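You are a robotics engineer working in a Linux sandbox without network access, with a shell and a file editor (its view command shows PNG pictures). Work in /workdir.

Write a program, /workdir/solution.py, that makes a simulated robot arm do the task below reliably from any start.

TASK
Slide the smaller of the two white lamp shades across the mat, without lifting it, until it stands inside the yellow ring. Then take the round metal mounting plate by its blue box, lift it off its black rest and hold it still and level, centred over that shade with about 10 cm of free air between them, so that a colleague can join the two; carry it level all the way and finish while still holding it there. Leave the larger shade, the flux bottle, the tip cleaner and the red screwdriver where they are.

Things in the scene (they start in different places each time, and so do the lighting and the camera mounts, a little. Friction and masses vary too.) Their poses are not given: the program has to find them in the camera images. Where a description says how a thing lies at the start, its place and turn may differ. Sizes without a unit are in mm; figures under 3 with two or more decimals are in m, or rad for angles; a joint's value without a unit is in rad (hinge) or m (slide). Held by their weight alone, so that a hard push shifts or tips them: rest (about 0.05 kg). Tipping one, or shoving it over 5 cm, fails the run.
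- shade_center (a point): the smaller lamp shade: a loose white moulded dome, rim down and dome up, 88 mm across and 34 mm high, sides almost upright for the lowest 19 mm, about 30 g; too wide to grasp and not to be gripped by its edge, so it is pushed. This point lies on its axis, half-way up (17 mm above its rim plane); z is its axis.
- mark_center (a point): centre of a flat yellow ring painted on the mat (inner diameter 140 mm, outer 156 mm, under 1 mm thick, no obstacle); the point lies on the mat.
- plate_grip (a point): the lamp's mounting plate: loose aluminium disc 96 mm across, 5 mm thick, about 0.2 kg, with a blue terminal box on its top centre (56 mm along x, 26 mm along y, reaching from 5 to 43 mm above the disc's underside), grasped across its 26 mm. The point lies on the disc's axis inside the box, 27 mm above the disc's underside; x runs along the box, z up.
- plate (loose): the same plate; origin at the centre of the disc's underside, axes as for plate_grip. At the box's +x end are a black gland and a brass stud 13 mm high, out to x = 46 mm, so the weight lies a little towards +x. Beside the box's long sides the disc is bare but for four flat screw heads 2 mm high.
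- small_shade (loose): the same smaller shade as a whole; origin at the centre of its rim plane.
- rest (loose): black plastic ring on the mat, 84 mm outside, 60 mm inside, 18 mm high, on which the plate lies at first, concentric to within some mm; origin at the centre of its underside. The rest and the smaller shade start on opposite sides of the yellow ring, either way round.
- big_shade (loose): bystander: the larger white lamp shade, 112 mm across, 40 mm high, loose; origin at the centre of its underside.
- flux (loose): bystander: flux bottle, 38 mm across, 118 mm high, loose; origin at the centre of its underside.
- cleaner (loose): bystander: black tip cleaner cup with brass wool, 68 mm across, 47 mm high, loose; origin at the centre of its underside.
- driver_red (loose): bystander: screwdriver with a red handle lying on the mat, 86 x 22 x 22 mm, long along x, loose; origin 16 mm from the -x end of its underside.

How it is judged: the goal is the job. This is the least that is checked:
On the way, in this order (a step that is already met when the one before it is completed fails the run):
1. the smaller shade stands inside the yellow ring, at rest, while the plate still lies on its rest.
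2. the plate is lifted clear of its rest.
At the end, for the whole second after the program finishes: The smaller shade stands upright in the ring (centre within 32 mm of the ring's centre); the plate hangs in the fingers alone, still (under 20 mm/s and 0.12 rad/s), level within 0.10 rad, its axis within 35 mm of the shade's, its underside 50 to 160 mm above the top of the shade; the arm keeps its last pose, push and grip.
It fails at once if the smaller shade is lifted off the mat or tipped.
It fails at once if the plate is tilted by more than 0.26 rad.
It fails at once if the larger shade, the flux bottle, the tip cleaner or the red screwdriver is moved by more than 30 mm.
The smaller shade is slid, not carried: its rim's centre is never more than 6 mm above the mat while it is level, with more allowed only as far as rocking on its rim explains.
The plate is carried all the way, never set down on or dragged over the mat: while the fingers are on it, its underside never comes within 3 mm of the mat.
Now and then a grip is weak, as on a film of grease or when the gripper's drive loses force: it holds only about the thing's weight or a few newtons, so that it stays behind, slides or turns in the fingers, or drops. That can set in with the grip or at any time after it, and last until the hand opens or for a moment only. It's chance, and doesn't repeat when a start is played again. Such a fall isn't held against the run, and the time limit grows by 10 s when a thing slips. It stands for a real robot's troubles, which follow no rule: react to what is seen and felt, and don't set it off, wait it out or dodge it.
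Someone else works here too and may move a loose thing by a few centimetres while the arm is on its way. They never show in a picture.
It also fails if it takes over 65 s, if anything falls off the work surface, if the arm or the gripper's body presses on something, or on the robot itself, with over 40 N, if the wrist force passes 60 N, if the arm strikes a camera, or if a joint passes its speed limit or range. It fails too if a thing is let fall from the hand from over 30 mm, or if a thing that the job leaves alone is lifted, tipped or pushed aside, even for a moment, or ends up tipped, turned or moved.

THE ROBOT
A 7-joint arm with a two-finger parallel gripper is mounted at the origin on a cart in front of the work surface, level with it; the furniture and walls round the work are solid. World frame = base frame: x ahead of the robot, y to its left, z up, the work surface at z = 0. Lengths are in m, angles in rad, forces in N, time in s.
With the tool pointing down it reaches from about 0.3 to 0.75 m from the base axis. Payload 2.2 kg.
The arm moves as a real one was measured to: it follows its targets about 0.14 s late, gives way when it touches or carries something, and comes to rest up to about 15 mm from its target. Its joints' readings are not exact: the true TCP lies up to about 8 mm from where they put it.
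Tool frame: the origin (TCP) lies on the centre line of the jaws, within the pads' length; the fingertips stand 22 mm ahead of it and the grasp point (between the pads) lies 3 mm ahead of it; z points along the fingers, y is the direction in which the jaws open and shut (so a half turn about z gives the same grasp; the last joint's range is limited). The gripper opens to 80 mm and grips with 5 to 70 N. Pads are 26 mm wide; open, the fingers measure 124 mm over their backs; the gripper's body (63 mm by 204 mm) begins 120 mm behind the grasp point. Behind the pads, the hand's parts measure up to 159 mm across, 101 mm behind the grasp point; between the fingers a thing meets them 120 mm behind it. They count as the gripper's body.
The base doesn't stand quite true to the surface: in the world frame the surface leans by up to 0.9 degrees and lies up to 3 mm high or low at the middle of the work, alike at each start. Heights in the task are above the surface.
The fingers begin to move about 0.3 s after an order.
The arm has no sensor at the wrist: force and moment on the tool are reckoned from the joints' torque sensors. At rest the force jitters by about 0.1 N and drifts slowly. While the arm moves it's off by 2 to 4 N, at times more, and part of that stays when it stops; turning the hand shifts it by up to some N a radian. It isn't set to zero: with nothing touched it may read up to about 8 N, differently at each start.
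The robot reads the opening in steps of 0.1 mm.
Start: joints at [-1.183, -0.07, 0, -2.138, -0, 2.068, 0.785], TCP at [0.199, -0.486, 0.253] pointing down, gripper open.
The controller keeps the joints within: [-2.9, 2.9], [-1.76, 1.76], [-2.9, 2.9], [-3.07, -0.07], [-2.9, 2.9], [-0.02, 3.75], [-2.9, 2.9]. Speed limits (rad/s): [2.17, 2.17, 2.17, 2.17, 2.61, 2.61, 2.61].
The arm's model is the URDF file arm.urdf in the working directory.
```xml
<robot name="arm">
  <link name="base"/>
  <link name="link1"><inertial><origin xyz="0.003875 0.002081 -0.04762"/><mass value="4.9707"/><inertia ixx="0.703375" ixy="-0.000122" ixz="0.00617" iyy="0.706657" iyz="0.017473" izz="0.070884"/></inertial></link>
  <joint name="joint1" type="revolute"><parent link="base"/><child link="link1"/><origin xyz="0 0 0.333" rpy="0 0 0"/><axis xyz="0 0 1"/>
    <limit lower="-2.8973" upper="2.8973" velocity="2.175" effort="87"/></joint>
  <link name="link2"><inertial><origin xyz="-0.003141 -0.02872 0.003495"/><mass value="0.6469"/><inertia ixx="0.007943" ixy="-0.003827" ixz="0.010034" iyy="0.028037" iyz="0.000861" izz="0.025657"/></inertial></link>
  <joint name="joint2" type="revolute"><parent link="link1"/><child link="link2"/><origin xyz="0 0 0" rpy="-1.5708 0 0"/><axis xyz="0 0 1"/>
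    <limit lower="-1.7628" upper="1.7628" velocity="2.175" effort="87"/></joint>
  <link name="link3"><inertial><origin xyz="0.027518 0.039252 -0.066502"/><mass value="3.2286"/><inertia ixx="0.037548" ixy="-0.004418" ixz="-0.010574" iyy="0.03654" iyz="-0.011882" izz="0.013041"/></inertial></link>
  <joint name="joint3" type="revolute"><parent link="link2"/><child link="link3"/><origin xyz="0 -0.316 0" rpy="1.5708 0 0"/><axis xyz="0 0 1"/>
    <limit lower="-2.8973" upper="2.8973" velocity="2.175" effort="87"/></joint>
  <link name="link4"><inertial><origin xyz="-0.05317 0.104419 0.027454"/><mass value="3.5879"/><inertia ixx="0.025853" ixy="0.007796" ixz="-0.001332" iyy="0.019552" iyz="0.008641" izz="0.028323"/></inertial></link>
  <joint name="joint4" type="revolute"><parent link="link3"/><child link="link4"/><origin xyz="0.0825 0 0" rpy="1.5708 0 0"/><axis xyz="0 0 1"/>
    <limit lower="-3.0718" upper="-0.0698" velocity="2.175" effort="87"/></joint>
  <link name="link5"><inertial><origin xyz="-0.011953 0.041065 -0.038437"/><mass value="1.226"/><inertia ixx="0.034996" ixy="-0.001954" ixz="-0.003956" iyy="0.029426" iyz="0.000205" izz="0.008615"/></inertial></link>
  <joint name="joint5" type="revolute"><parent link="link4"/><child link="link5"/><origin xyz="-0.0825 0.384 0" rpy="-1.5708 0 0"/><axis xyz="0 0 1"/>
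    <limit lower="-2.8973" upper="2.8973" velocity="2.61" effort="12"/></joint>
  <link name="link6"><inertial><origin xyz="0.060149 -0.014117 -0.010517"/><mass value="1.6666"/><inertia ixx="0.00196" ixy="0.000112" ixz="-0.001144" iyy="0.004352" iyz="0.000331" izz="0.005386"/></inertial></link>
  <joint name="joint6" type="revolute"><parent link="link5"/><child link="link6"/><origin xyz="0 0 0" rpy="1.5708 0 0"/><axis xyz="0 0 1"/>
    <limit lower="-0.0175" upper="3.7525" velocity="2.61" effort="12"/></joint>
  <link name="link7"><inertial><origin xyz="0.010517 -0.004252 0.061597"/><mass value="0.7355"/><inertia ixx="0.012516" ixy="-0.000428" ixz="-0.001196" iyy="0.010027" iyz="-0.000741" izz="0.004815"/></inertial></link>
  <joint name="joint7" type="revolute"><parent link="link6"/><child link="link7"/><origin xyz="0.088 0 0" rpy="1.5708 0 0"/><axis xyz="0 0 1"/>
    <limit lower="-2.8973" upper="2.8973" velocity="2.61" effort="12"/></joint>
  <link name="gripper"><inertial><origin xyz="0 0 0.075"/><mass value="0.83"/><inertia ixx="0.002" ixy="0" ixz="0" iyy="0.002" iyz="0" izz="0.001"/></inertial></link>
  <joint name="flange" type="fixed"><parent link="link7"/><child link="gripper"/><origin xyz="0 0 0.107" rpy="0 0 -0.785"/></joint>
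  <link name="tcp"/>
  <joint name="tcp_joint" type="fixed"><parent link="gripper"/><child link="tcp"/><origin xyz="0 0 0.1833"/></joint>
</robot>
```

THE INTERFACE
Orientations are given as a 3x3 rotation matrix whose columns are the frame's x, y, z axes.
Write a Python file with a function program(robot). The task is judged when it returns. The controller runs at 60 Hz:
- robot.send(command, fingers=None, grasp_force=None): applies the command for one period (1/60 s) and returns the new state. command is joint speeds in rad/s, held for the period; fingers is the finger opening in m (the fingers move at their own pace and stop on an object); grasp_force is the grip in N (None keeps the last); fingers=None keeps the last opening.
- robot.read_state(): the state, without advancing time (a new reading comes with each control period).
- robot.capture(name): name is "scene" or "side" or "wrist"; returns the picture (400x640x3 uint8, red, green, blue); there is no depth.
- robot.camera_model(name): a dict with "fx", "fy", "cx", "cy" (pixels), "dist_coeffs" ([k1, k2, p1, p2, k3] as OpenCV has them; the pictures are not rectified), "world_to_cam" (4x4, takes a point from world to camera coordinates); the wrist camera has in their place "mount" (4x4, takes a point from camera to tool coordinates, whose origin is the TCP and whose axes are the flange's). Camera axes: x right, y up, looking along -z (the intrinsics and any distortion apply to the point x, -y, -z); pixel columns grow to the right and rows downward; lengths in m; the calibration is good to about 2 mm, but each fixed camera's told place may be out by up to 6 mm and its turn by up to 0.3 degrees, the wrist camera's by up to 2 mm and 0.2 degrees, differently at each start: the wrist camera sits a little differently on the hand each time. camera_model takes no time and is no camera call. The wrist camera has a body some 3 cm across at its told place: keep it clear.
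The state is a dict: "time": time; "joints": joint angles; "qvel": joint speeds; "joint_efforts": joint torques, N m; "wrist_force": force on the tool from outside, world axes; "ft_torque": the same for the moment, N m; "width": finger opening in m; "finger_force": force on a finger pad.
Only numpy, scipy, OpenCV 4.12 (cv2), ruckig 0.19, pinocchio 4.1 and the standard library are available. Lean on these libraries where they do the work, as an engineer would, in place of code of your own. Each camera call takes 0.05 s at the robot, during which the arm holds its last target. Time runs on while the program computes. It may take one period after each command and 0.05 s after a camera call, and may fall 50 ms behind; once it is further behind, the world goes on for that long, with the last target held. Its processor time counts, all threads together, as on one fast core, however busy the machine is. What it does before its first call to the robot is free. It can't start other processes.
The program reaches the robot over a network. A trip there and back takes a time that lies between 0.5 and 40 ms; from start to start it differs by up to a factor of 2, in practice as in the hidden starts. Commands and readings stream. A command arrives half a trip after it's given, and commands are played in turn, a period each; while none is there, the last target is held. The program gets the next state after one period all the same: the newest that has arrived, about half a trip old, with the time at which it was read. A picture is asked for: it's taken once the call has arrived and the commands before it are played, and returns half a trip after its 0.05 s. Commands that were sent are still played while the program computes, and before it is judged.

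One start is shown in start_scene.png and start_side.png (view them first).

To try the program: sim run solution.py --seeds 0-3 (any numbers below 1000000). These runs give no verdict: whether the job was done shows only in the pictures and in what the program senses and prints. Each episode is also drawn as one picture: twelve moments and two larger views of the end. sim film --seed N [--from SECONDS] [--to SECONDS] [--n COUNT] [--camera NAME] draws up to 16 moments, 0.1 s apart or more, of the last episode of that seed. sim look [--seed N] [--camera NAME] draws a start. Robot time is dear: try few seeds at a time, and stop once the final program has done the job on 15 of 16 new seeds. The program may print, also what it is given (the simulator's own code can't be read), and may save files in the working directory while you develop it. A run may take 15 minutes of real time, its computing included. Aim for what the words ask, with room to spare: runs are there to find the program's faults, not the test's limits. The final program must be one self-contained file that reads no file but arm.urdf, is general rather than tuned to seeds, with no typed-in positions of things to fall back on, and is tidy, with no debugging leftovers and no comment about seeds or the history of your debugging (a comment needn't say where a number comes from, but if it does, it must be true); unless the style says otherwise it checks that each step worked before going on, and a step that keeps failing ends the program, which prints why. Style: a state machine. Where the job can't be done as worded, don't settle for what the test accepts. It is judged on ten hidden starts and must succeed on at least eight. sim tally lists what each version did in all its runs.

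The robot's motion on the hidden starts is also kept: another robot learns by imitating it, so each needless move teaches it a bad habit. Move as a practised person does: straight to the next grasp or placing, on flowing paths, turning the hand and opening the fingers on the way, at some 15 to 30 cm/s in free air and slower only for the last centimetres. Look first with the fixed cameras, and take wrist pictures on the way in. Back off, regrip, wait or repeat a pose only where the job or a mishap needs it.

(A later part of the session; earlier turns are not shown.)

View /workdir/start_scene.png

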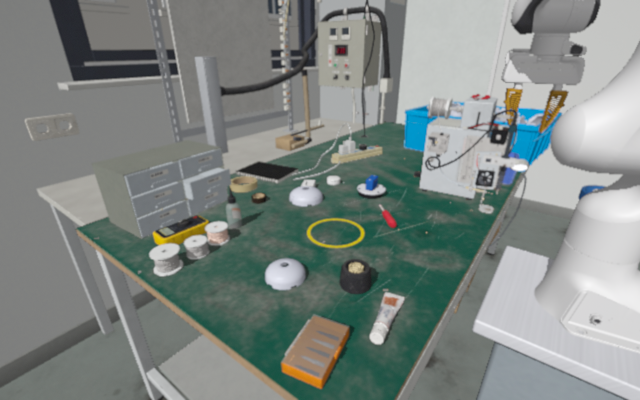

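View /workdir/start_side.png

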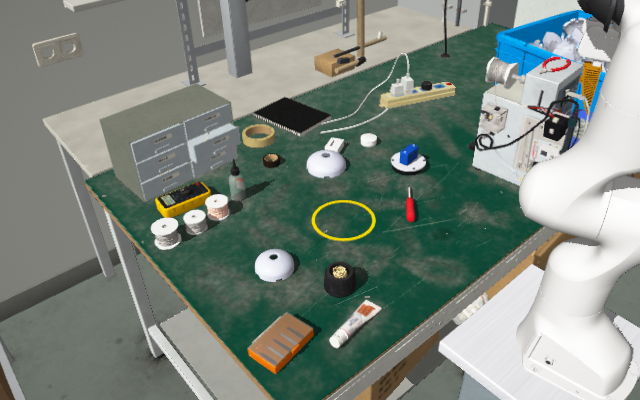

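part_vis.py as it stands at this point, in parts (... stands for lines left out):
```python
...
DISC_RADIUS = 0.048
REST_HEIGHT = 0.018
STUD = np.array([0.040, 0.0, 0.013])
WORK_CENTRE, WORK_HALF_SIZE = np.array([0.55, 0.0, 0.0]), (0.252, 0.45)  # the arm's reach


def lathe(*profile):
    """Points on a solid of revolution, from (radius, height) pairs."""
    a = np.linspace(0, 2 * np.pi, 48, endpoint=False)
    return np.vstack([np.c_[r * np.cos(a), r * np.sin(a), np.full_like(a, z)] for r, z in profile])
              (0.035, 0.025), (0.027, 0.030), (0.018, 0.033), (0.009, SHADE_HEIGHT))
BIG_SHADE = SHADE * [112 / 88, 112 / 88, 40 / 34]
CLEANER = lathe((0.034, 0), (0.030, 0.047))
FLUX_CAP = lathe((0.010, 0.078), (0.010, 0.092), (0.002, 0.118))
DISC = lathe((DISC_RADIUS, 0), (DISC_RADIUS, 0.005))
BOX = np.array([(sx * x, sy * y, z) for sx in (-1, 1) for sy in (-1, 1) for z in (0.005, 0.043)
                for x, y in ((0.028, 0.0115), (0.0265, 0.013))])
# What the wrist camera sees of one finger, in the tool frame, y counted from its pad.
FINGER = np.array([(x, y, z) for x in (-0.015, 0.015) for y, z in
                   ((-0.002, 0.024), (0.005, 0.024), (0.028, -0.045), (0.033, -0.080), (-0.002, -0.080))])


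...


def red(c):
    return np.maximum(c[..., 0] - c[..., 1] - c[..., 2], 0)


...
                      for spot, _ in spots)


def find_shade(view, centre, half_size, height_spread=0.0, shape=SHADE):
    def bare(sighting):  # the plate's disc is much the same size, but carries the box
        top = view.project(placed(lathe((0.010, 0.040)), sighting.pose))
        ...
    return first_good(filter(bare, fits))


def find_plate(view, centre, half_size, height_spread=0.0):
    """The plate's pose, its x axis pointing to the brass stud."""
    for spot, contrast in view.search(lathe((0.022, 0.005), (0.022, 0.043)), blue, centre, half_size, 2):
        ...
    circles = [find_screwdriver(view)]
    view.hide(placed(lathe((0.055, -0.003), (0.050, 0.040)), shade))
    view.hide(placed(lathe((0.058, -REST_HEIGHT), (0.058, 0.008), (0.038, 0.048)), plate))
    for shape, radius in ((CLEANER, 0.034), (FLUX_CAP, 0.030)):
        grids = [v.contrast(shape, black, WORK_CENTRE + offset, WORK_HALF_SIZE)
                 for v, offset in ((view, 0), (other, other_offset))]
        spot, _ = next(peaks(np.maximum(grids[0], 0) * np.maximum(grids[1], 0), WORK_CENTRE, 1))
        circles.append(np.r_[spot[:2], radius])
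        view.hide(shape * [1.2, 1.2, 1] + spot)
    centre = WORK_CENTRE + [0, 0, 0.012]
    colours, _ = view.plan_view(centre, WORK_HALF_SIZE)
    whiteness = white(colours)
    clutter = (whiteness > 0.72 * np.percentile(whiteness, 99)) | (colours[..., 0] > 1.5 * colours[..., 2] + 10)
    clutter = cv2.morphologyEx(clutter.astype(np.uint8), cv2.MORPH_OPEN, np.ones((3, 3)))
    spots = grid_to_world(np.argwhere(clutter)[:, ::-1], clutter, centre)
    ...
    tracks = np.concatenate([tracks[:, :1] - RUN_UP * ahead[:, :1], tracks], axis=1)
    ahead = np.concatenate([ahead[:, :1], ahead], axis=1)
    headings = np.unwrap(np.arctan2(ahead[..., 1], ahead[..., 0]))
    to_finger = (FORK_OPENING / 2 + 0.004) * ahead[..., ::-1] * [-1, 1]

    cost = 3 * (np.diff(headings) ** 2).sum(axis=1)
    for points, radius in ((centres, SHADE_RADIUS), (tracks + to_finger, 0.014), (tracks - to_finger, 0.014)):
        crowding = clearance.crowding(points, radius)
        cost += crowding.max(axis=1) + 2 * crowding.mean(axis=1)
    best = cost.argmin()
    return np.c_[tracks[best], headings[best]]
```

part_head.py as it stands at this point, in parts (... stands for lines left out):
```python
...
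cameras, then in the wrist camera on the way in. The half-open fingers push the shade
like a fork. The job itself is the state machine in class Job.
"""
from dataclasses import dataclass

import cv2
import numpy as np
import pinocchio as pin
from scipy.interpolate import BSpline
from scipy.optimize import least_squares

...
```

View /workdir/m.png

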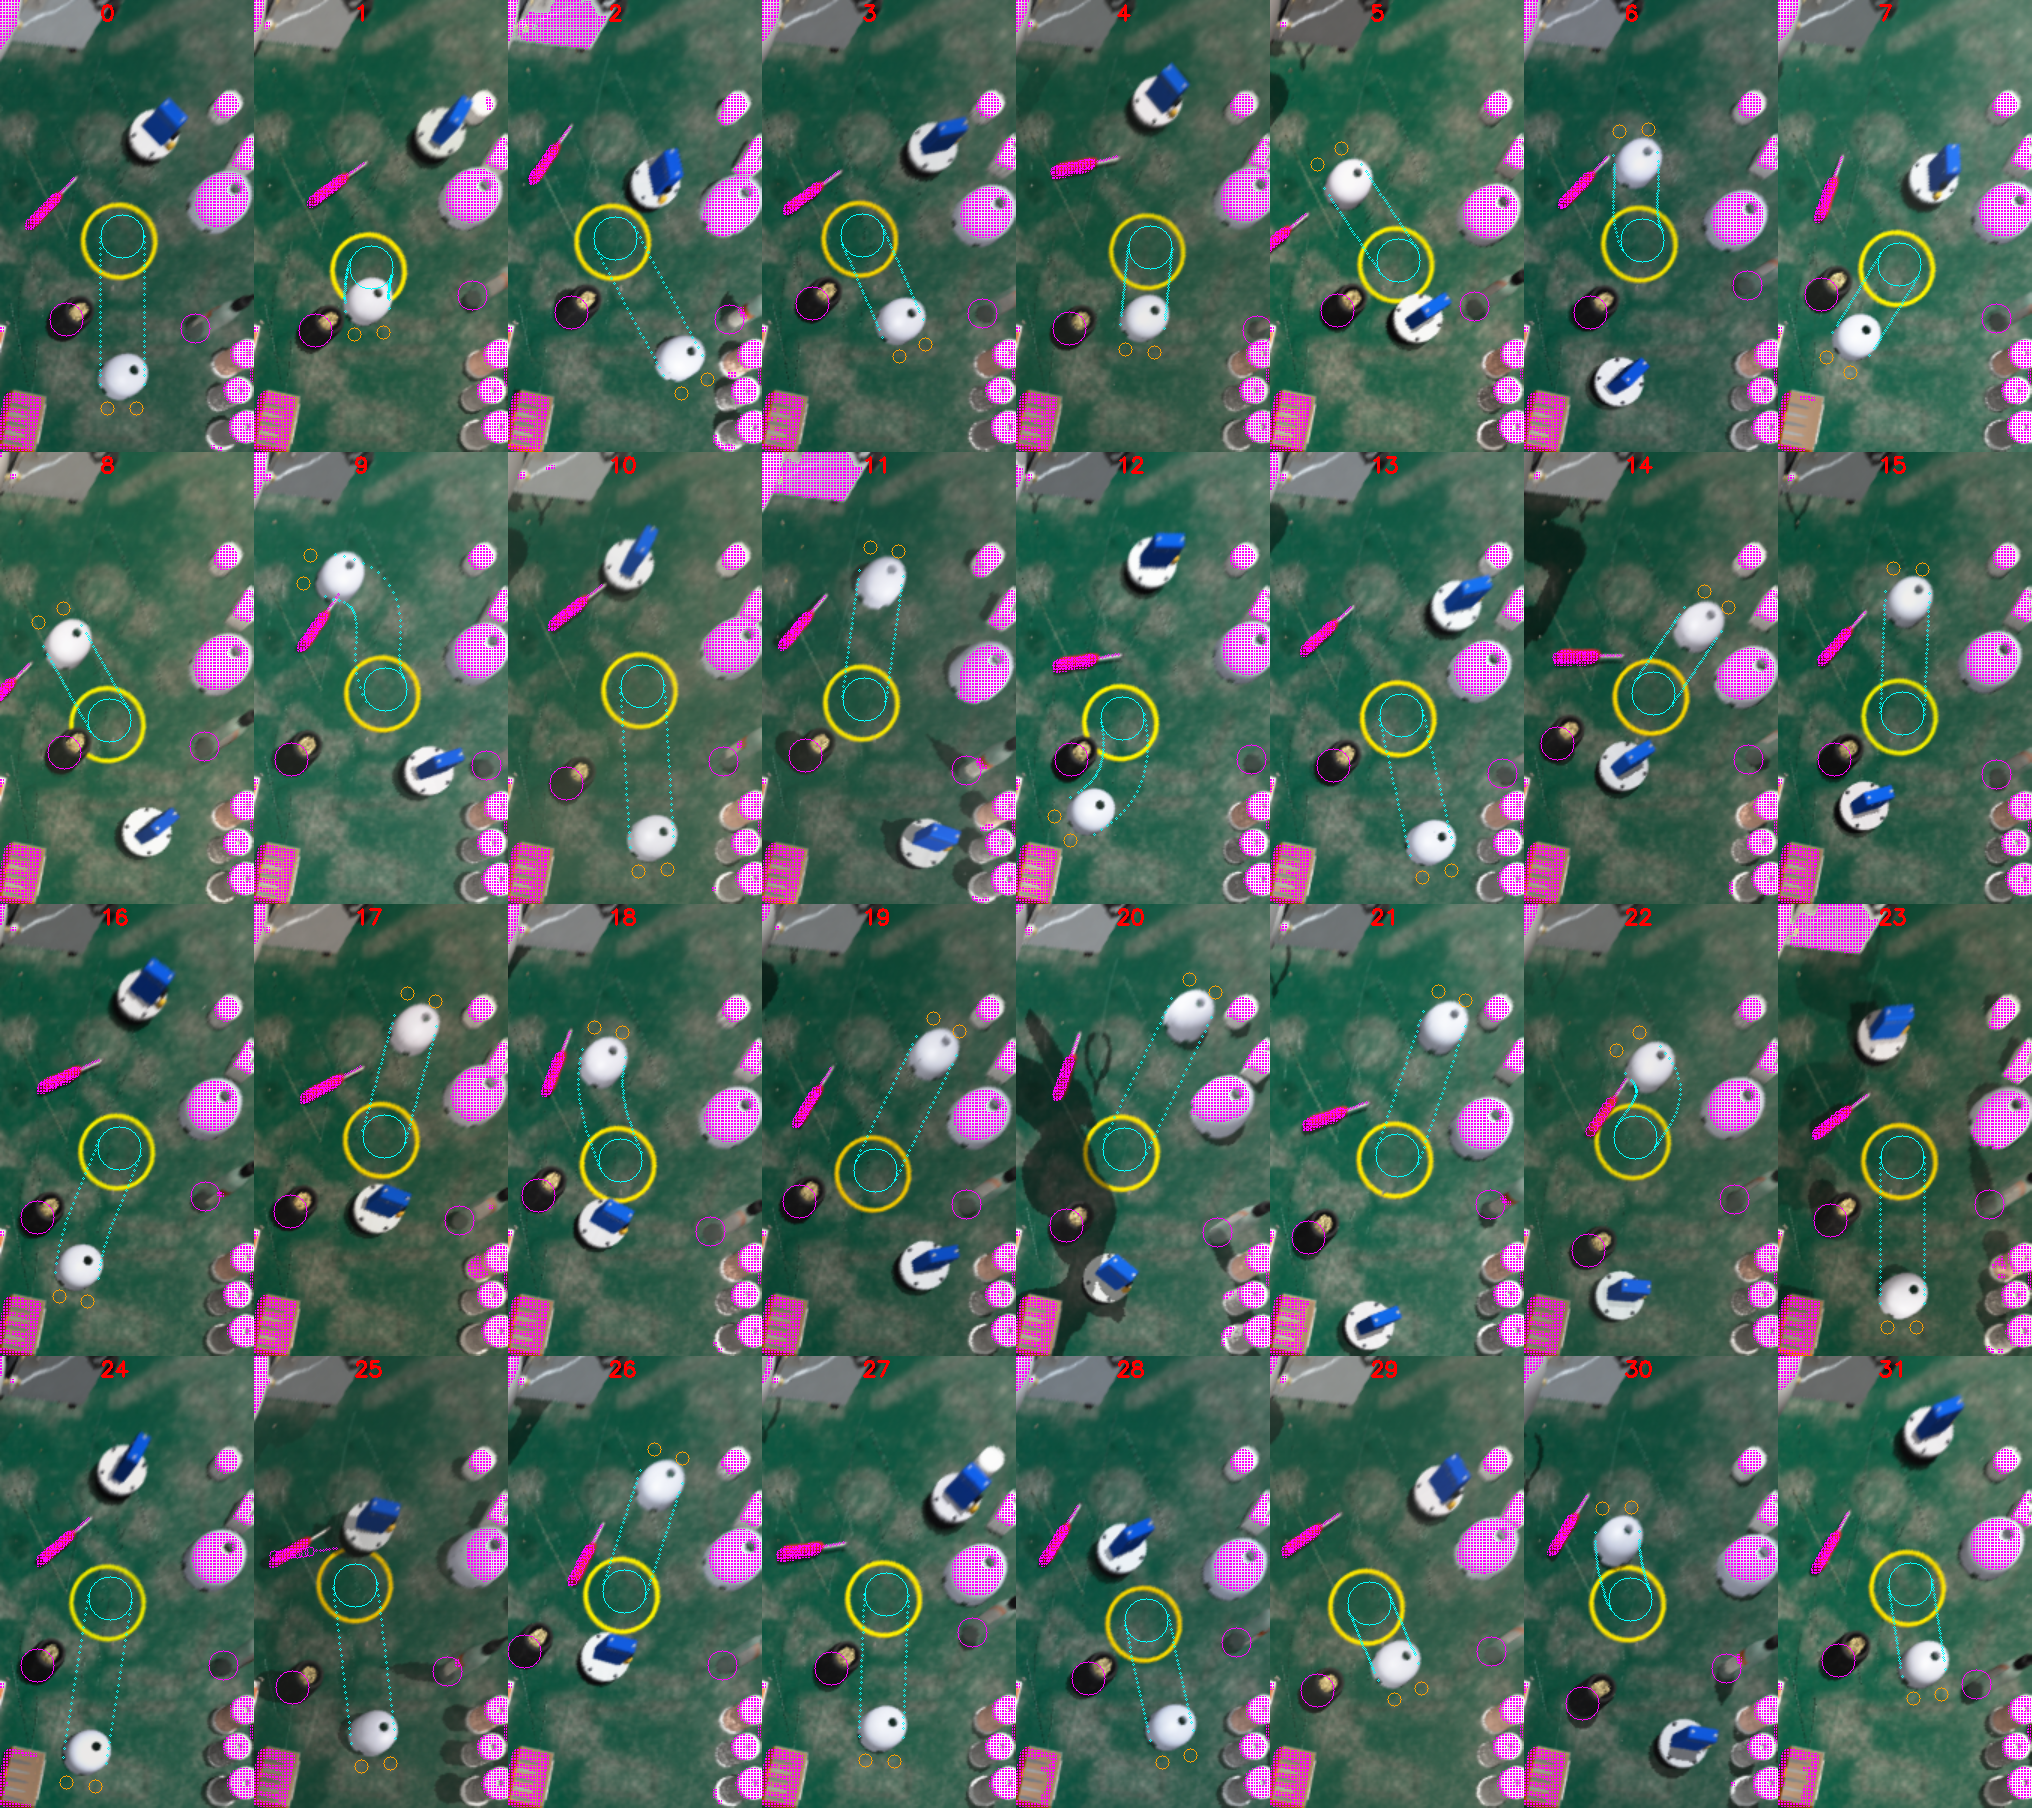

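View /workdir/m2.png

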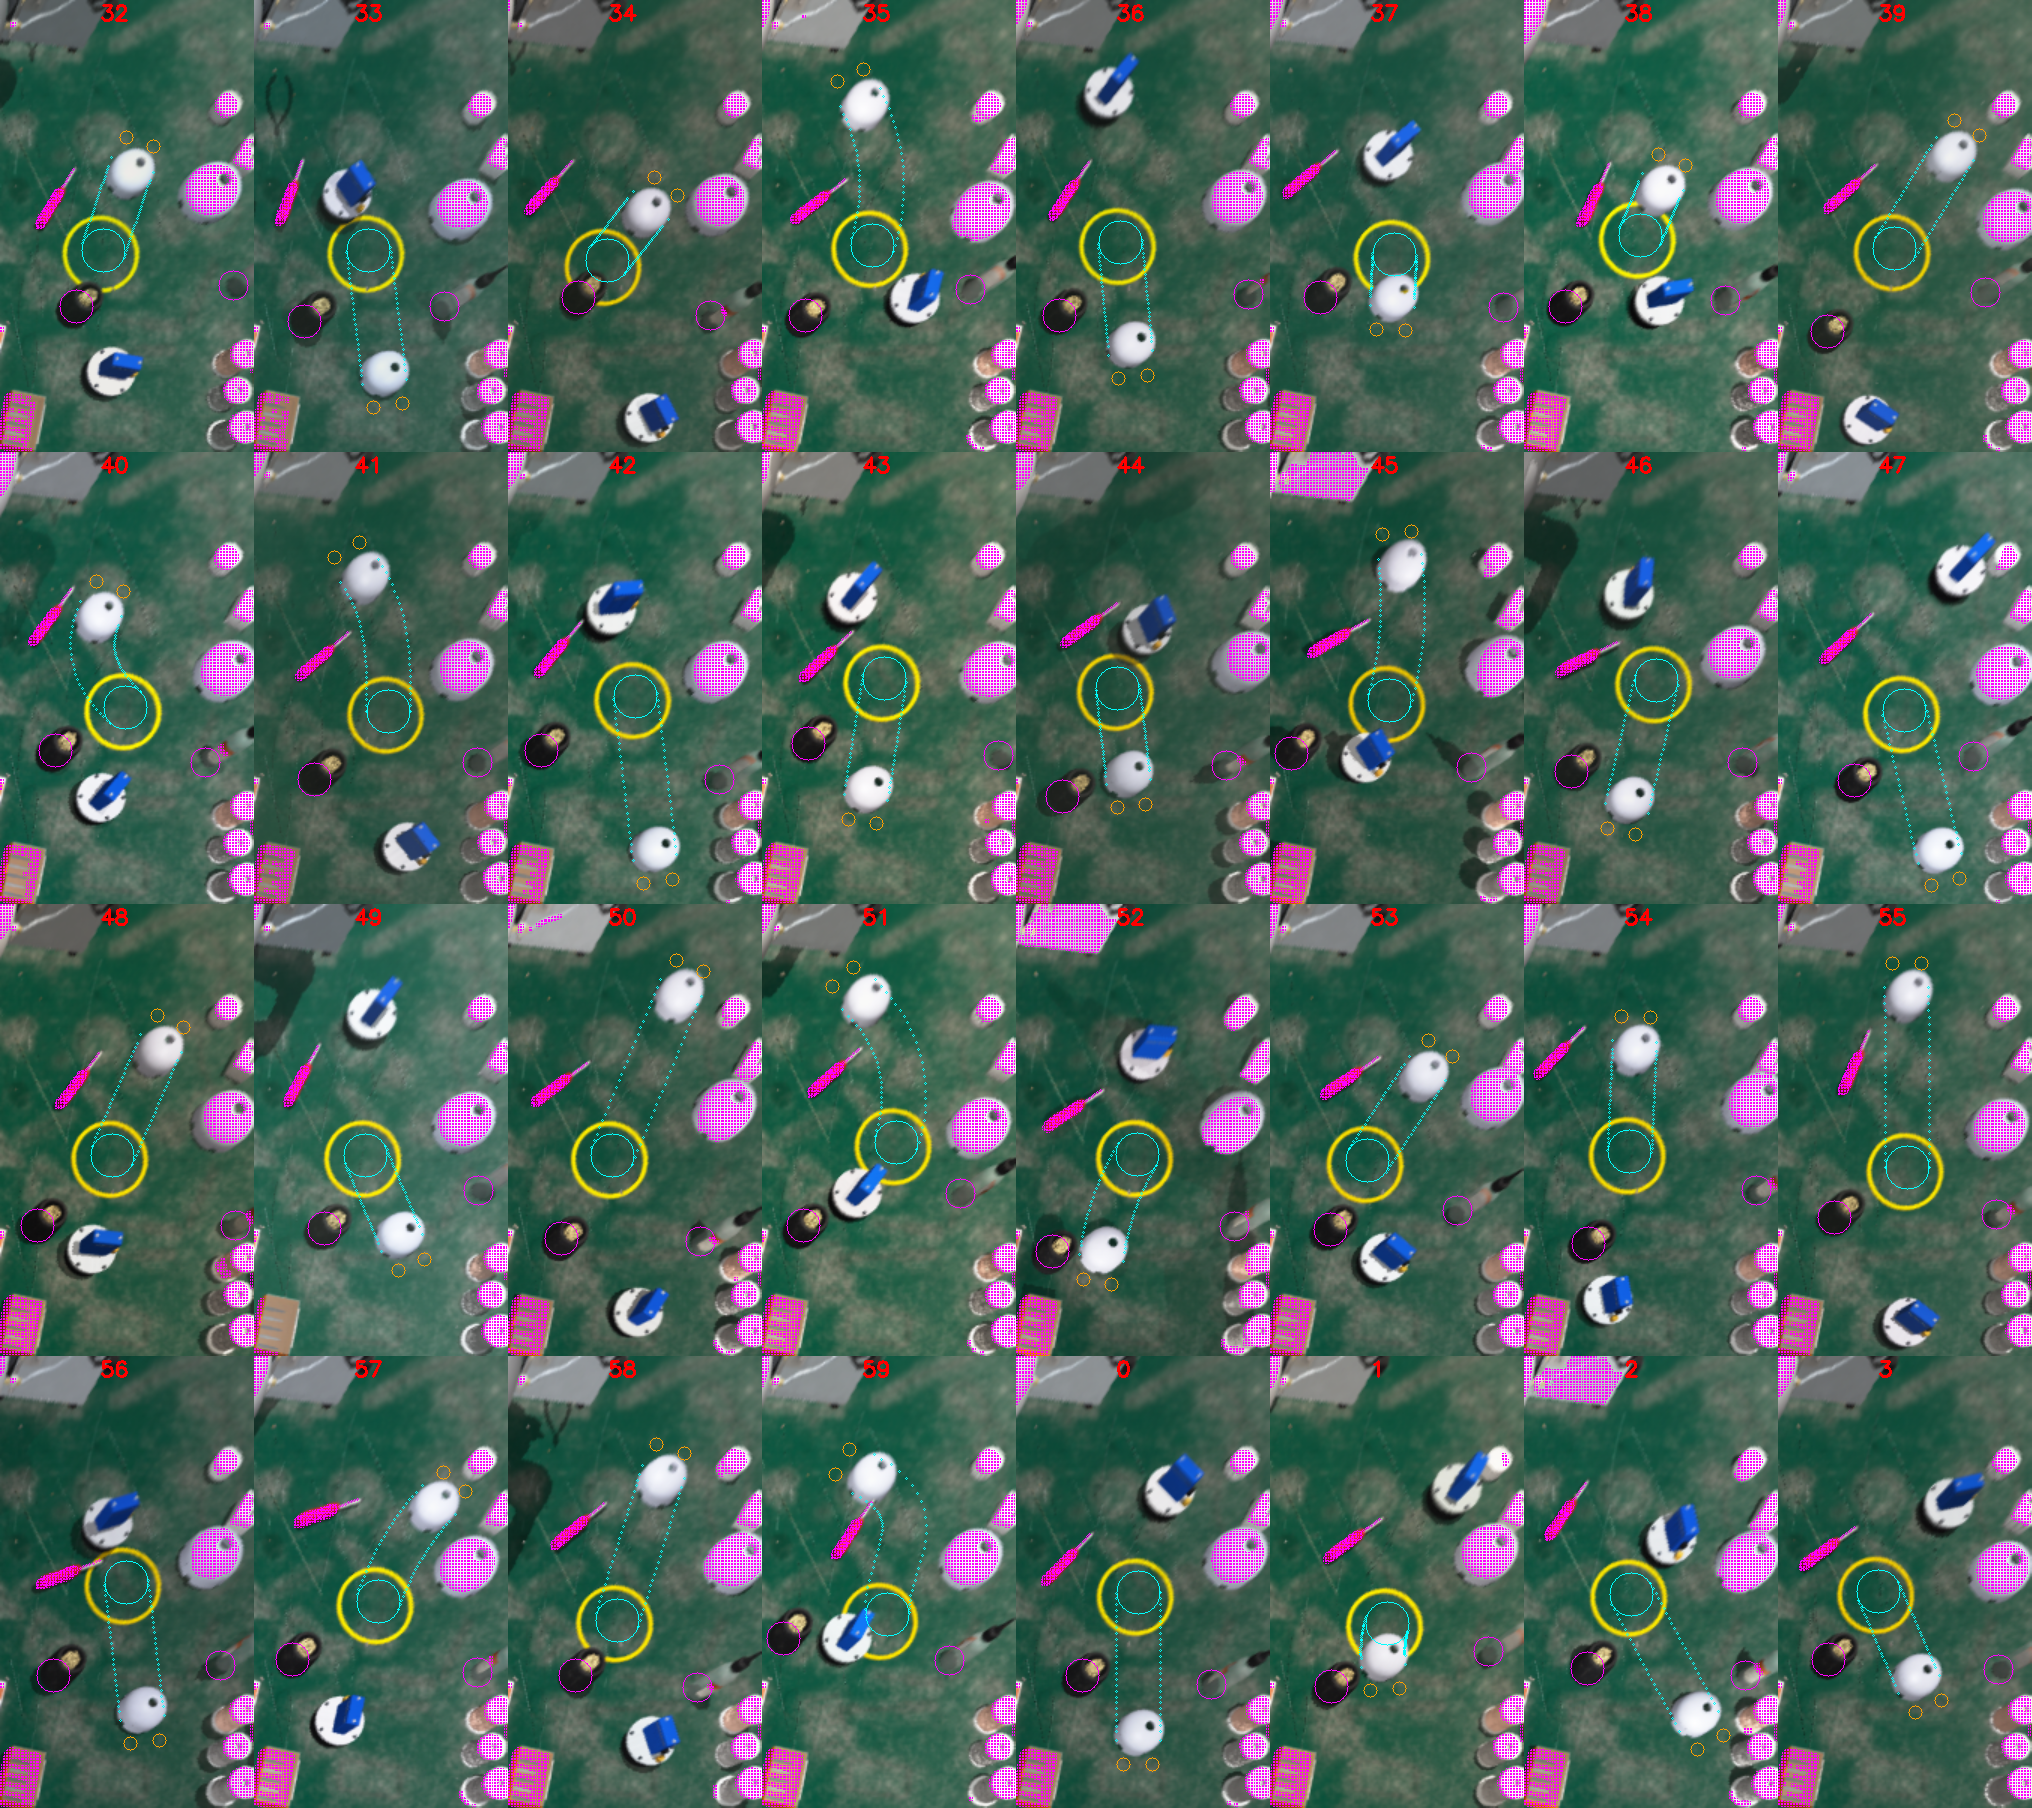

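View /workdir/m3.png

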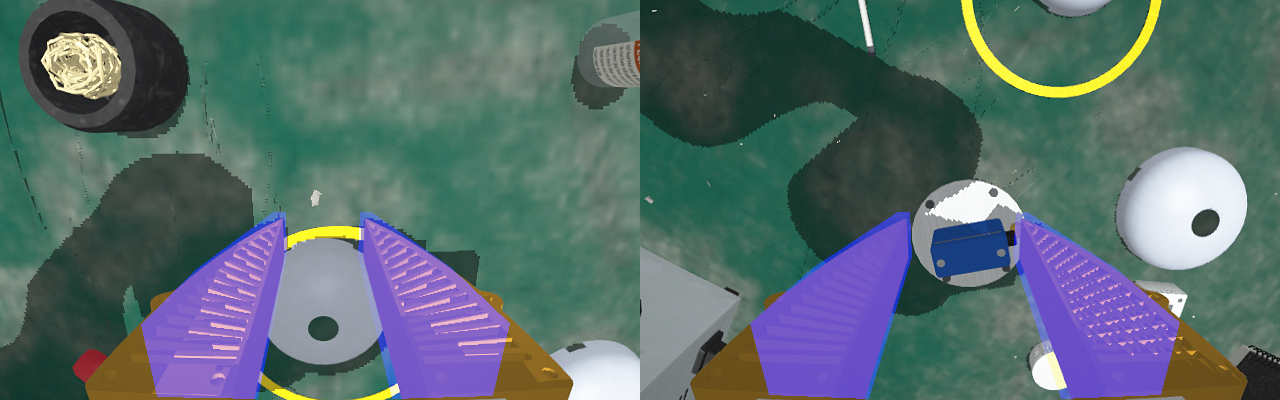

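```bash
cd /workdir; cat > ed.py <<'E'
class Ed:
    def __init__(s,f): s.f=f; s.s=open(f).read()
    def __call__(s,a,b):
        assert s.s.count(a)==1,(s.s.count(a),a)
        s.s=s.s.replace(a,b); open(s.f,'w').write(s.s)
E
python3 - <<'E'
from ed import Ed
rep=Ed('part_vis.py')
rep("c[..., 0] - c[..., 1] - c[..., 2], 0)","c[..., 0] - 2 * c[..., 1], 0)")
rep("(0.028, -0.045), (0.033, -0.080), (-0.002, -0.080)","(0.034, -0.055), (0.040, -0.098), (-0.002, -0.090)")
rep("colours[..., 0] > 1.5 * colours[..., 2] + 10)","colours[..., 0] > 1.15 * colours[..., 1] + 5)")
rep('''        circles.append(np.r_[spot[:2], radius])
''','''        if shape is CLEANER:
            spot, _ = next(view.search(BRASS_WOOL, white, spot, 0.021))
        circles.append(np.r_[spot[:2], radius])
''')
rep('''    for shape, radius in ((CLEANER''','''    big_shade = find_shade(view, WORK_CENTRE, WORK_HALF_SIZE, shape=BIG_SHADE)
    if big_shade is not None:
        circles.append(np.r_[big_shade[:2], BIG_SHADE[:, 0].max()])
    for shape, radius in ((CLEANER''')
rep("FLUX_CAP = ","BRASS_WOOL = lathe((0.017, 0.044))\nFLUX_CAP = ")
rep('''    best = cost.argmin()
''','''    body = tracks + np.linspace(-0.075, 0.075, 5)[:, None, None, None] * across
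    gap = np.linalg.norm(np.maximum(body - MACHINE_CORNER, 0), axis=-1).min(axis=(0, 2)) - 0.035
    cost += np.maximum(1 - gap / GOOD_GAP, 0) ** 2
    best = cost.argmin()
''')
rep('''    to_finger = (FORK_OPENING / 2 + 0.004) * ahead[..., ::-1] * [-1, 1]
''','''    across = ahead[..., ::-1] * [-1, 1]
    to_finger = (FORK_OPENING / 2 + 0.004) * across
''')
rep('''# the arm's reach
''','''# the arm's reach
# The soldering machine is part of the furniture. It stands beside the arm's start pose and
# fills the bench at smaller x and y than this corner.
MACHINE_CORNER, MACHINE_HEIGHT = np.array([0.48, -0.35]), 0.34
''')
E
cat > part_job.py <<'E'
# ------------------------------------------------------------------ moving

PERIOD = 1 / 60
EXPOSURE = 0.05     # from the taking of a picture to the state that comes with it
ARM_LAG = 0.15
TIP = 0.022         # fingertips ahead of the TCP
FREE_SPEED, NEAR_SPEED, PUSH_SPEED, CARRY_SPEED = 0.28, 0.13, 0.13, 0.18
TURN_SPEED = 1.3
BLEND = 0.45        # strokes that overlap by this long flow into each other


class Stroke:
    """A rest-to-rest displacement along a line of (x, y, z, yaw) points."""

    def __init__(self, points, speed):
        self.points = points - points[0]
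        steps = np.diff(points, axis=0)
        times = np.maximum(np.linalg.norm(steps[:, :3], axis=1) / speed, np.abs(steps[:, 3]) / TURN_SPEED)
        self.stations = np.r_[0, np.cumsum(times + 1e-6)]
        request = ruckig.InputParameter(1)
        request.current_position, request.target_position = [0.0], [self.stations[-1]]
        request.max_velocity, request.max_acceleration, request.max_jerk = [1.0], [3.3], [22.0]
        self.profile = ruckig.Trajectory(1)
        ruckig.Ruckig(1).calculate(request, self.profile)
        self.left = self.profile.duration

    def advance(self):
        """Go on by one period and return the displacement still to come."""
        self.left = max(self.left - PERIOD, 0.0)
        station = self.profile.at_time(self.profile.duration - self.left)[0][0]
        return self.points[-1] - [np.interp(station, self.stations, axis) for axis in self.points.T]


class Arm:
    """Moves the downward-pointing hand along a sum of overlapping strokes, and takes pictures."""

    def __init__(self, robot):
        self.model = pin.buildModelFromUrdf("arm.urdf")
        self.data = self.model.createData()
        self.frame = self.model.getFrameId("tcp")
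        self.robot = robot
        self.cameras = {name: robot.camera_model(name) for name in ("scene", "side", "wrist")}
        self.state = robot.read_state()
        self.wanted = np.array(self.state["joints"])  # joints on the planned path
        self.sent = self.wanted.copy()                # the controller's target
        self.trim = np.zeros(7)                       # makes up for friction and sag
        self.history = deque([np.r_[self.time, self.wanted]], maxlen=30)
        self.forces = deque([self.state["wrist_force"]], maxlen=24)
        self.goal = self.pose()                       # where the strokes under way end
        self.setpoint = self.goal.copy()
        self.strokes = []
        self.opening = self.grip_force = None

    @property
    def time(self):
        return self.state["time"]

    def tool(self, joints):
        pin.framesForwardKinematics(self.model, self.data, np.asarray(joints))
        return self.data.oMf[self.frame].homogeneous

    def pose(self):
        """The hand's (x, y, z, yaw) as the joints read."""
        tool = self.tool(self.state["joints"])
        return np.r_[tool[:3, 3], np.arctan2(tool[1, 0], tool[0, 0])]

    def move(self, target, speed):
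        """Begin a stroke from the present goal to a pose or along a line of poses."""
        points = np.vstack([self.goal, target])
        self.strokes.append(Stroke(points, speed))
        self.goal = points[-1]

    def halt(self):
        self.strokes = []
        self.goal = self.setpoint.copy()

    def time_left(self):
        return max((stroke.left for stroke in self.strokes), default=0.0)

    def run(self, lead=0.0, until=lambda: False):
        """Play the strokes up to lead seconds before their end. True if until() cut that short."""
        while self.time_left() > lead:
            self.step()
            if until():
                return True
        return False

    def wait(self, seconds, until=lambda: False, trim=True):
        end = self.time + seconds
        while not until():
            if self.time >= end:
                return False
            self.step(trim)
        return True

    def step(self, trim=True):
        self.setpoint = self.goal - sum(stroke.advance() for stroke in self.strokes)
        self.strokes = [stroke for stroke in self.strokes if stroke.left > 0]

        tool = self.tool(self.wanted)
        jacobian = pin.computeFrameJacobian(self.model, self.data, self.wanted, self.frame, pin.LOCAL_WORLD_ALIGNED)
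        turn = pin.log3(pin.rpy.rpyToMatrix(np.pi, 0.0, self.setpoint[3]) @ tool[:3, :3].T)
        elbow_upright = np.eye(7)[2]
        self.wanted = self.wanted + np.linalg.solve(np.vstack([jacobian, elbow_upright]),
                                                    np.r_[self.setpoint[:3] - tool[:3, 3], turn, 0.0])
        if trim:
            past = np.array(self.history).T
            expected = np.array([np.interp(self.time - ARM_LAG, past[0], joint) for joint in past[1:]])
            self.trim = np.clip(self.trim + 3.5 * PERIOD * (expected - self.state["joints"]), -0.06, 0.06)

        target = np.clip(self.wanted + self.trim,
                         self.model.lowerPositionLimit + 0.03, self.model.upperPositionLimit - 0.03)
        speeds = (target - self.sent) / PERIOD
        speeds /= max(1.0, np.max(np.abs(speeds) / (0.8 * self.model.velocityLimit)))
        self.sent += speeds * PERIOD
        self.state = self.robot.send(speeds, fingers=self.opening, grasp_force=self.grip_force)
        self.history.append(np.r_[self.time, self.wanted])
        self.forces.append(self.state["wrist_force"])

    def arrived(self, tolerance=0.003):
        return np.linalg.norm(self.pose()[:3] - self.goal[:3]) < tolerance

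    def bumped(self):
        """Whether the upward force on the hand has just risen by more than motion explains."""
        upward = np.array(self.forces)[:, 2]
        return upward[-3:].mean() - upward[:8].mean() > 7.0

    def fixed_view(self, name):
        view = View(self.robot.capture(name), self.cameras[name], self.cameras[name]["world_to_cam"])
        self.state = self.robot.read_state()
        self.history.append(np.r_[self.time, self.wanted])
        return view

    def wrist_view(self, from_hand=False):
        """A wrist picture, placed in the world, or in a frame at the TCP with z up and the hand's x."""
        before = self.state
        image = self.robot.capture("wrist")
        after = self.state = self.robot.read_state()
        self.history.append(np.r_[self.time, self.wanted])
        share = 1 - EXPOSURE / max(after["time"] - before["time"], EXPOSURE)
        joints = (1 - share) * np.asarray(before["joints"]) + share * np.asarray(after["joints"])
        tool = np.diag([1.0, -1.0, -1.0, 1.0]) if from_hand else self.tool(joints)
        view = View(image, self.cameras["wrist"], np.linalg.inv(tool @ self.cameras["wrist"]["mount"]))
        for side in (-1, 1):
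            finger = (FINGER + [0, before["width"] / 2, 0]) * [1, side, 1]
            view.hide(finger @ tool[:3, :3].T + tool[:3, 3])
        return view


def hand_yaw(direction, position, near):
    """The yaw along direction, or against it, that is nearest to near within the last joint's range."""
    middle = np.pi / 4 + np.arctan2(position[1], position[0])
    yaws = direction + np.pi * np.arange(-3, 4)
    return min(yaws[np.abs(yaws - middle) < 2.6], key=lambda yaw: abs(yaw - near))


def unit(angle):
    return np.array([np.cos(angle), np.sin(angle)])


def apart(a, b):
    return np.linalg.norm(a[:2] - b[:2])


# ------------------------------------------------------------------ the job

PUSH_HEIGHT = TIP + 0.010    # TCP above the mat
SHADE_HOVER = 0.11           # TCP above the mat for the last picture of the shade
PLATE_HOVER = 0.11           # TCP above the plate's underside for the last picture of the plate
GRIP_HEIGHT = 0.034          # TCP above the plate's underside
GRIP_AHEAD = 0.003           # towards the stud, where the weight lies
GRIP_OPENING, GRIP_FORCE = 0.062, 50.0
BOX_WIDTH = 0.026
AIR_GAP = 0.10
IN_RING = RING_INNER - SHADE_RADIUS - 0.004
MAX_VISITS = 5


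class Failure(Exception):
    pass


class Job:
    """A state machine: each state is a method that returns the next state, or None at the end."""

    def __init__(self, robot):
        self.arm = Arm(robot)
        self.ring = self.shade = self.plate = None  # poses, in the frame that the joints' readings give
        self.offsets = {}                           # from each fixed camera's positions to that frame
        self.obstacles = None                       # circles, as the side camera places them
        self.track = None                           # TCP poses of the push
        self.seat = None                            # the plate's pose in the hand when it was gripped
        self.pick_up = None                         # the hand's pose at that moment

    def run(self):
        visits = Counter()
        state = self.survey
        while state:
            name = state.__name__
            visits[name] += 1
            if visits[name] > MAX_VISITS:
                raise Failure(f"{name} was tried {MAX_VISITS} times without getting the job done")
            self.say(name)
            state = state()

    def say(self, text):
        print(f"{self.arm.time:5.1f} s  {text}")

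    # ---- helpers

    def sight_ring(self, view):
        """Update the ring from a wrist picture, and tie the fixed cameras to it. Returns the change."""
        ring = find_ring(view, self.ring[:3], 0.045, 0.01)
        shift = np.zeros(5) if ring is None else ring - self.ring
        self.ring = self.ring + shift
        self.plate = self.plate + shift
        self.offsets = {name: offset + shift for name, offset in self.offsets.items()}
        return shift

    def look_around(self, find, height=0.0):
        """Look for a thing all over the mat with the fixed cameras."""
        for name, offset in self.offsets.items():
            pose = find(self.arm.fixed_view(name), WORK_CENTRE + [0, 0, height], WORK_HALF_SIZE)
            if pose is not None:
                return pose + offset
        return None

    def plan_track(self, yaw_near):
        circles = np.vstack([self.obstacles + np.r_[self.offsets["side"][:2], 0], np.r_[self.plate[:2], DISC_RADIUS]])
        track = plan_push(self.shade, self.ring, circles)
        middle = track[len(track) // 2]
        yaws = track[:, 2] + hand_yaw(middle[2], middle, yaw_near) - middle[2]
        heights = np.linspace(self.shade[2], (self.shade[2] + self.ring[2]) / 2, len(track)) + PUSH_HEIGHT
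        self.track = np.c_[track[:, :2], heights, yaws]

    def grip_pose(self, height):
        place = self.plate[:2] + GRIP_AHEAD * unit(self.plate[3])
        return np.r_[place, self.plate[2] + height, hand_yaw(self.plate[3], place, self.arm.goal[3])]

    def come_down(self, target, lead):
        """Line up over target and descend to it. False if the fingers land on something."""
        arm = self.arm
        far_off = apart(target, arm.goal) + 0.04 * abs(target[3] - arm.goal[3]) > 0.02
        arm.move(np.r_[target[:2], arm.goal[2], target[3]], FREE_SPEED)
        if far_off:
            arm.run(0.3)
        arm.move(target, NEAR_SPEED)
        if not arm.run(lead, arm.bumped):
            return True
        self.say("the fingers landed on something")
        arm.halt()
        return False

    def rise(self, height, lead=0.0):
        arm = self.arm
        arm.move(np.r_[arm.goal[:2], max(self.ring[2] + height, arm.goal[2]), arm.goal[3]], FREE_SPEED)
        arm.run(lead)

    def shade_in_fork(self, hand):
        """Where the shade is when it lies against the fingers of the hand on the track."""
        forwards = np.sign((self.track[1] - self.track[0])[:2] @ unit(self.track[0, 3]))
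        return np.r_[hand[:2] + forwards * FORK_REACH * unit(hand[3]), self.shade[2], 0, 0]

    def empty_handed(self):
        return self.arm.state["width"] < BOX_WIDTH - 0.008

    def plate_in_hand(self, guess):
        return self.arm.wrist_view(from_hand=True).fit(PLATE_PARTS, guess, (0.01, 0.005, 0.01, 0.1, 0.2), (8, 4, 2.5))

    def slipping(self):
        """Whether the plate has left the place in the fingers where it was gripped."""
        if self.empty_handed():
            return True
        seen = self.plate_in_hand(self.seat)
        change = seen.pose - self.seat
        return not seen.good or np.linalg.norm(change[:3]) > 0.006 or abs(change[4]) > 0.06

    # ---- states

    def survey(self):
        """Find everything with the fixed cameras."""
        views = {name: self.arm.fixed_view(name) for name in ("side", "scene")}
        rings = {name: find_ring(view, WORK_CENTRE, WORK_HALF_SIZE) for name, view in views.items()}
        self.ring = next((ring for ring in rings.values() if ring is not None), None)
        if self.ring is None:
            self.say("the yellow ring is not to be seen")
            return self.survey
        self.offsets = {name: np.zeros(5) if ring is None else self.ring - ring for name, ring in rings.items()}

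        def locate(find, height):
            for name, view in views.items():
                pose = find(view, WORK_CENTRE + [0, 0, height], WORK_HALF_SIZE)
                if pose is not None:
                    return pose + self.offsets[name]
            return None

        self.shade, self.plate = locate(find_shade, 0), locate(find_plate, REST_HEIGHT)
        if self.shade is None or self.plate is None:
            self.say(f"the {'smaller shade' if self.shade is None else 'plate'} is not to be seen")
            return self.survey
        self.obstacles = find_obstacles(views["side"], views["scene"], -self.offsets["scene"][:3],
                                        self.ring, self.shade, self.plate)
        return self.leave_start

    def leave_start(self):
        """Swing up and over the soldering machine, and sight the ring on the way."""
        arm = self.arm
        self.rise(MACHINE_HEIGHT + TIP + 0.04, BLEND)
        arm.opening = FORK_OPENING
        start = arm.goal
        share = (MACHINE_CORNER[1] + 0.13 - start[1]) / (self.ring[1] - start[1])
        arm.move(np.r_[start[:2] + share * (self.ring[:2] - start[:2]), start[2], 0.0], FREE_SPEED)
        arm.run(BLEND)
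        self.shade = self.shade + self.sight_ring(arm.wrist_view())
        return self.reach_shade

    def reach_shade(self):
        """Put the fingers down behind the shade, after a last look at it."""
        arm = self.arm
        self.plan_track(np.pi / 2)
        arm.opening = FORK_OPENING
        arm.move(self.track[0] + [0, 0, SHADE_HOVER - PUSH_HEIGHT, 0], FREE_SPEED)
        arm.run(0.25)
        view = arm.wrist_view()
        shade = find_shade(view, self.shade[:3], 0.09, 0.01)
        if shade is None:
            return self.refind_shade
        self.shade = shade
        self.sight_ring(view)
        self.plan_track(self.track[len(self.track) // 2, 3])
        return self.push if self.come_down(self.track[0], 0.15) else self.refind_shade

    def refind_shade(self):
        self.rise(0.2)
        shade = find_shade(self.arm.wrist_view(), self.shade[:3], 0.15, 0.01)
        self.shade = self.look_around(find_shade) if shade is None else shade
        if self.shade is None:
            raise Failure("no camera sees the smaller shade")
        return self.reach_plate if apart(self.shade, self.ring) < IN_RING else self.reach_shade

    def push(self):
        """Slide the shade along the track, checking early on that it lies against both fingers."""
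        arm = self.arm
        arm.move(self.track[1:], PUSH_SPEED)
        if arm.run(0.6, lambda: apart(arm.setpoint, self.track[0]) > 0.07):
            expected = self.shade_in_fork(arm.pose())
            shade = find_shade(arm.wrist_view(), expected[:3], 0.06, 0.01)
            if shade is None or apart(shade, expected) > 0.02:
                self.say("the shade is not against the fingers")
                arm.halt()
        arm.run()
        return self.leave_shade

    def leave_shade(self):
        """Draw the fingers back and up, and check that the shade stands in the ring."""
        arm = self.arm
        arm.wait(0.3, arm.arrived)
        self.shade = self.shade_in_fork(arm.goal)
        arm.move(arm.goal + np.r_[0.25 * (arm.goal[:2] - self.shade[:2]), 0, 0], NEAR_SPEED)
        arm.run(0.3)
        self.rise(REST_HEIGHT + PLATE_HOVER, 0.35)
        view = arm.wrist_view()
        self.sight_ring(view)
        shade = find_shade(view, self.shade[:3], 0.06, 0.01)
        if shade is None:
            return self.refind_shade
        self.shade = shade
        self.say(f"the shade is {1000 * apart(shade, self.ring):.0f} mm from the ring's centre")
        return self.reach_plate if apart(shade, self.ring) < IN_RING else self.reach_shade

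    def reach_plate(self):
        """Bring the open fingers down either side of the box, after a last look at it."""
        arm = self.arm
        arm.opening = GRIP_OPENING
        arm.move(self.grip_pose(PLATE_HOVER), FREE_SPEED)
        arm.run(0.2)
        plate = find_plate(arm.wrist_view(), self.plate[:3], 0.09, 0.01)
        if plate is None:
            return self.refind_plate
        self.plate = plate
        return self.grip if self.come_down(self.grip_pose(GRIP_HEIGHT), 0.15) else self.refind_plate

    def refind_plate(self):
        self.rise(0.16)
        plate = find_plate(self.arm.wrist_view(), self.plate[:3], 0.15, 0.02)
        self.plate = self.look_around(find_plate, REST_HEIGHT) if plate is None else plate
        if self.plate is None:
            raise Failure("no camera sees the plate lying level")
        return self.reach_plate

    def grip(self):
        """Close on the box and note how the plate sits in the fingers."""
        arm = self.arm
        arm.opening, arm.grip_force = 0.0, GRIP_FORCE
        arm.wait(1.5, lambda: arm.state["width"] < BOX_WIDTH + 0.008)
        arm.wait(0.5, lambda: arm.state["finger_force"] > 0.8 * GRIP_FORCE, trim=False)
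        self.pick_up = arm.goal.copy()
        seen = self.plate_in_hand([0, 0, -GRIP_HEIGHT, 0, 0])
        self.seat = seen.pose
        if abs(arm.state["width"] - BOX_WIDTH) > 0.005:
            self.say("the box is not between the fingers")
            return self.let_go
        return self.carry

    def carry(self):
        arm = self.arm
        height = self.shade[2] + SHADE_HEIGHT + AIR_GAP + GRIP_HEIGHT
        arm.move(np.r_[arm.goal[:2], height, arm.goal[3]], CARRY_SPEED)
        arm.run(0, lambda: arm.pose()[2] > self.pick_up[2] + 0.012)
        self.slipping()
        arm.run(BLEND)
        arm.move(np.r_[self.shade[:2] - self.seat[0] * unit(arm.goal[3]), arm.goal[2:]], CARRY_SPEED)
        arm.run()
        self.slipping()
        arm.wait(0.5)
        arm.wait(0.5, trim=False)
        self.slipping()
        arm.fixed_view("side")
        arm.fixed_view("scene")

    def let_go(self):
        pass


def program(robot):
    try:
        Job(robot).run()
    except Failure as failure:
        print("Stopped:", failure)
E
python3 - <<'E'
from ed import Ed
rep=Ed('part_head.py')
rep("from dataclasses","from collections import Counter, deque\nfrom dataclasses")
rep("from scipy.inter","import ruckig\nfrom scipy.inter")
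E
cat > part_dbg.py <<'E'


import pickle,time
_program=program
def program(robot):
    np.set_printoptions(precision=4,suppress=True,linewidth=160)
    log=[];pics=[];G=globals();A=[]
    st=Arm.step
    def step(self,*a,**k):
        st(self,*a,**k);log.append((self.setpoint.copy(),self.state,self.trim.copy()));A[:]=[self]
    Arm.step=step
    class R:
        def __getattr__(s,n):return getattr(robot,n)
        def capture(s,n):
            a=robot.read_state();im=robot.capture(n);pics.append((n,im,a,robot.read_state()));return im
    def wrap(n,f):
        def g(*a,**k):
            r=f(*a,**k)
            if A or n!='find_ring' and not k: print('        ',len(pics)-1,n,r if not isinstance(r,Sighting) else (r.pose,round(float(r.match),2),round(float(r.visible),2)),'' if r is None or not A or n=='hand' else ((r[:3]-a[1])*1e3).round(1))
            return r
        return g
    for n in('find_ring','find_shade','find_plate'):G[n]=wrap(n,G[n])
    Job.plate_in_hand=wrap('hand',Job.plate_in_hand)
    try:_program(R())
    finally:
        tag='%d'%(abs(robot.camera_model('side')['world_to_cam'][0,3])*1e6)
        print('tag',tag)
        pickle.dump(dict(log=log,pics=pics,m={n:robot.camera_model(n) for n in('scene','side','wrist')}),open('/workdir/d/r%s.pkl'%tag,'wb'))
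E
cat > mk.sh <<'E'
cat part_head.py part_vis.py part_job.py > solution.py; cat solution.py part_dbg.py > dev.py; cat part_head.py part_vis.py > vis.py
E
cat > an.py <<'E'
from u import *;import sys
d=pickle.load(open('d/r%s.pkl'%sys.argv[1],'rb'))
im=[p[1][...,::-1] for p in d['pics'][2:]];im+=[im[0]*0]*(-len(im)%3)
cv2.imwrite('m.png',np.vstack([np.hstack(im[i:i+3]) for i in range(0,len(im),3)]))
t=np.array([l[1]['time'] for l in d['log']]);P=np.array([l[0] for l in d['log']])
t0,t1,k=map(float,sys.argv[2:5])
for p,s,tr in d['log'][::int(k)]:
    if t0<s['time']<t1:
        T=fk(s['joints']);r=[np.interp(s['time']-.15,t,P[:,i]) for i in range(3)]
        v=pin.computeFrameJacobian(M,DD,s['joints'],M.getFrameId('tcp'),pin.LOCAL_WORLD_ALIGNED)@s['qvel']
        print('%.2f'%s['time'],T[:3,3],((T[:3,3]-r)*1e3).round(1),'v%.3f w%.2f tilt%.3f'%(np.linalg.norm(v[:3]),np.linalg.norm(v[3:]),np.linalg.norm(T[:2,2])),s['wrist_force'].round(1),'%.4f %.1f'%(s['width'],s['finger_force']))
E
sh mk.sh; sim run dev.py --seeds 9; sim run dev.py --seeds 12
```

```text
seed 9: ran (15.02 s, 0.13 s of it while the program computed)
  peaks (forces smoothed over 0.04 s; joint_speed as a share of its limit): {'wrist_N': 9.9, 'joint_speed': 0.34}; upsets: ['small_shade was moved 22 mm at 3.2 s']
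  printed:
      0.0 s  survey
             1 find_shade [ 0.4726 -0.193   0.      0.      0.    ] 
             1 find_plate [0.6392 0.1977 0.018  2.79   0.    ] 
      0.1 s  leave_start
             2 find_ring [ 0.5707  0.0036 -0.0012  0.      0.    ] [  6.6 -26.8  -1.2]
      2.0 s  reach_shade
             3 find_shade [ 0.458  -0.2295 -0.0013  0.      0.    ] [-21.2  -9.7  -0.1]
             3 find_ring [0.5718 0.0071 0.0012 0.     0.    ] [1.1 3.4 2.4]
      4.1 s  the fingers landed on something
      4.1 s  refind_shade
             4 find_shade [ 0.4578 -0.23   -0.0023  0.      0.    ] [-0.2 -0.5 -1. ]
      5.1 s  reach_shade
             5 find_shade [ 0.4582 -0.2292 -0.0013  0.      0.    ] [0.4 0.8 1. ]
             5 find_ring None 
      6.2 s  the fingers landed on something
      6.2 s  refind_shade
             6 find_shade [ 0.4578 -0.23   -0.0025  0.      0.    ] [-0.4 -0.8 -1.1]
      7.2 s  reach_shade
             7 find_shade [ 0.4582 -0.2293 -0.0014  0.      0.    ] [0.4 0.7 1.1]
             7 find_ring None 
      8.3 s  the fingers landed on something
      8.3 s  refind_shade
             8 find_shade [ 0.4576 -0.2298 -0.0014  0.      0.    ] [-0.6 -0.5 -0. ]
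      9.3 s  reach_shade
             9 find_shade [ 0.4582 -0.2292 -0.0034  0.      0.    ] [ 0.6  0.6 -2. ]
             9 find_ring None 
     10.6 s  the fingers landed on something
     10.6 s  refind_shade
             10 find_shade [ 0.4574 -0.2299 -0.0022  0.      0.    ] [-0.8 -0.6  1.2]
     11.6 s  reach_shade
             11 find_shade [ 0.4581 -0.2293 -0.0034  0.      0.    ] [ 0.7  0.6 -1.1]
             11 find_ring None 
     12.7 s  the fingers landed on something
     12.7 s  refind_shade
             12 find_shade [ 0.4576 -0.2298 -0.0016  0.      0.    ] [-0.5 -0.6  1.7]
    Stopped: reach_shade was tried 5 times without getting the job done
    tag 420105
seed 9 drawn, picture: /workdir/pics/film_4_9.png
1 run
seed 12: ran (17.17 s, 0.12 s of it while the program computed)
  peaks (forces smoothed over 0.04 s; joint_speed as a share of its limit): {'wrist_N': 3.0, 'joint_speed': 0.32}
  printed:
      0.0 s  survey
             1 find_shade [0.455  0.2646 0.     0.     0.    ] 
             1 find_plate [ 0.5727 -0.2271  0.018  -0.0947  0.    ] 
      0.1 s  leave_start
             2 find_ring [ 0.5226  0.0633 -0.      0.      0.    ] [ -0.1 -15.3  -0. ]
      1.9 s  reach_shade
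             3 find_shade [0.4582 0.2584 0.0042 0.     0.    ] [3.3 9.2 4.2]
             3 find_ring [0.5234 0.0721 0.0066 0.     0.    ] [0.7 8.8 6.6]
      5.2 s  push
             4 find_shade [0.4778 0.2331 0.0053 0.     0.    ] [-2.3  1.5  1.1]
      7.5 s  leave_shade
             5 find_ring [0.5239 0.0719 0.0057 0.     0.    ] [ 0.5 -0.3 -0.9]
             5 find_shade [0.5242 0.0731 0.005  0.     0.    ] [0.8 1.  0.8]
      8.4 s  the shade is 1 mm from the ring's centre
      8.4 s  reach_plate
             6 find_plate [ 0.5688 -0.2372  0.0202  0.0153  0.    ] [-5.  -3.3 -3.5]
     10.9 s  grip
             7 hand (array([-0.0039,  0.    , -0.0311,  0.0115,  0.0883]), 0.79, 0.44) 
     11.7 s  carry
             8 hand (array([-0.0039,  0.    , -0.0311,  0.0124,  0.0903]), 0.79, 0.44) 
             9 hand (array([-0.0045, -0.0002, -0.0306, -0.009 ,  0.1226]), 0.75, 0.44) 
             10 hand (array([-0.0046, -0.0001, -0.0314, -0.0127,  0.1046]), 0.76, 0.46) 
    tag 424251
seed 12 drawn, picture: /workdir/pics/film_5_12.png
1 run
```

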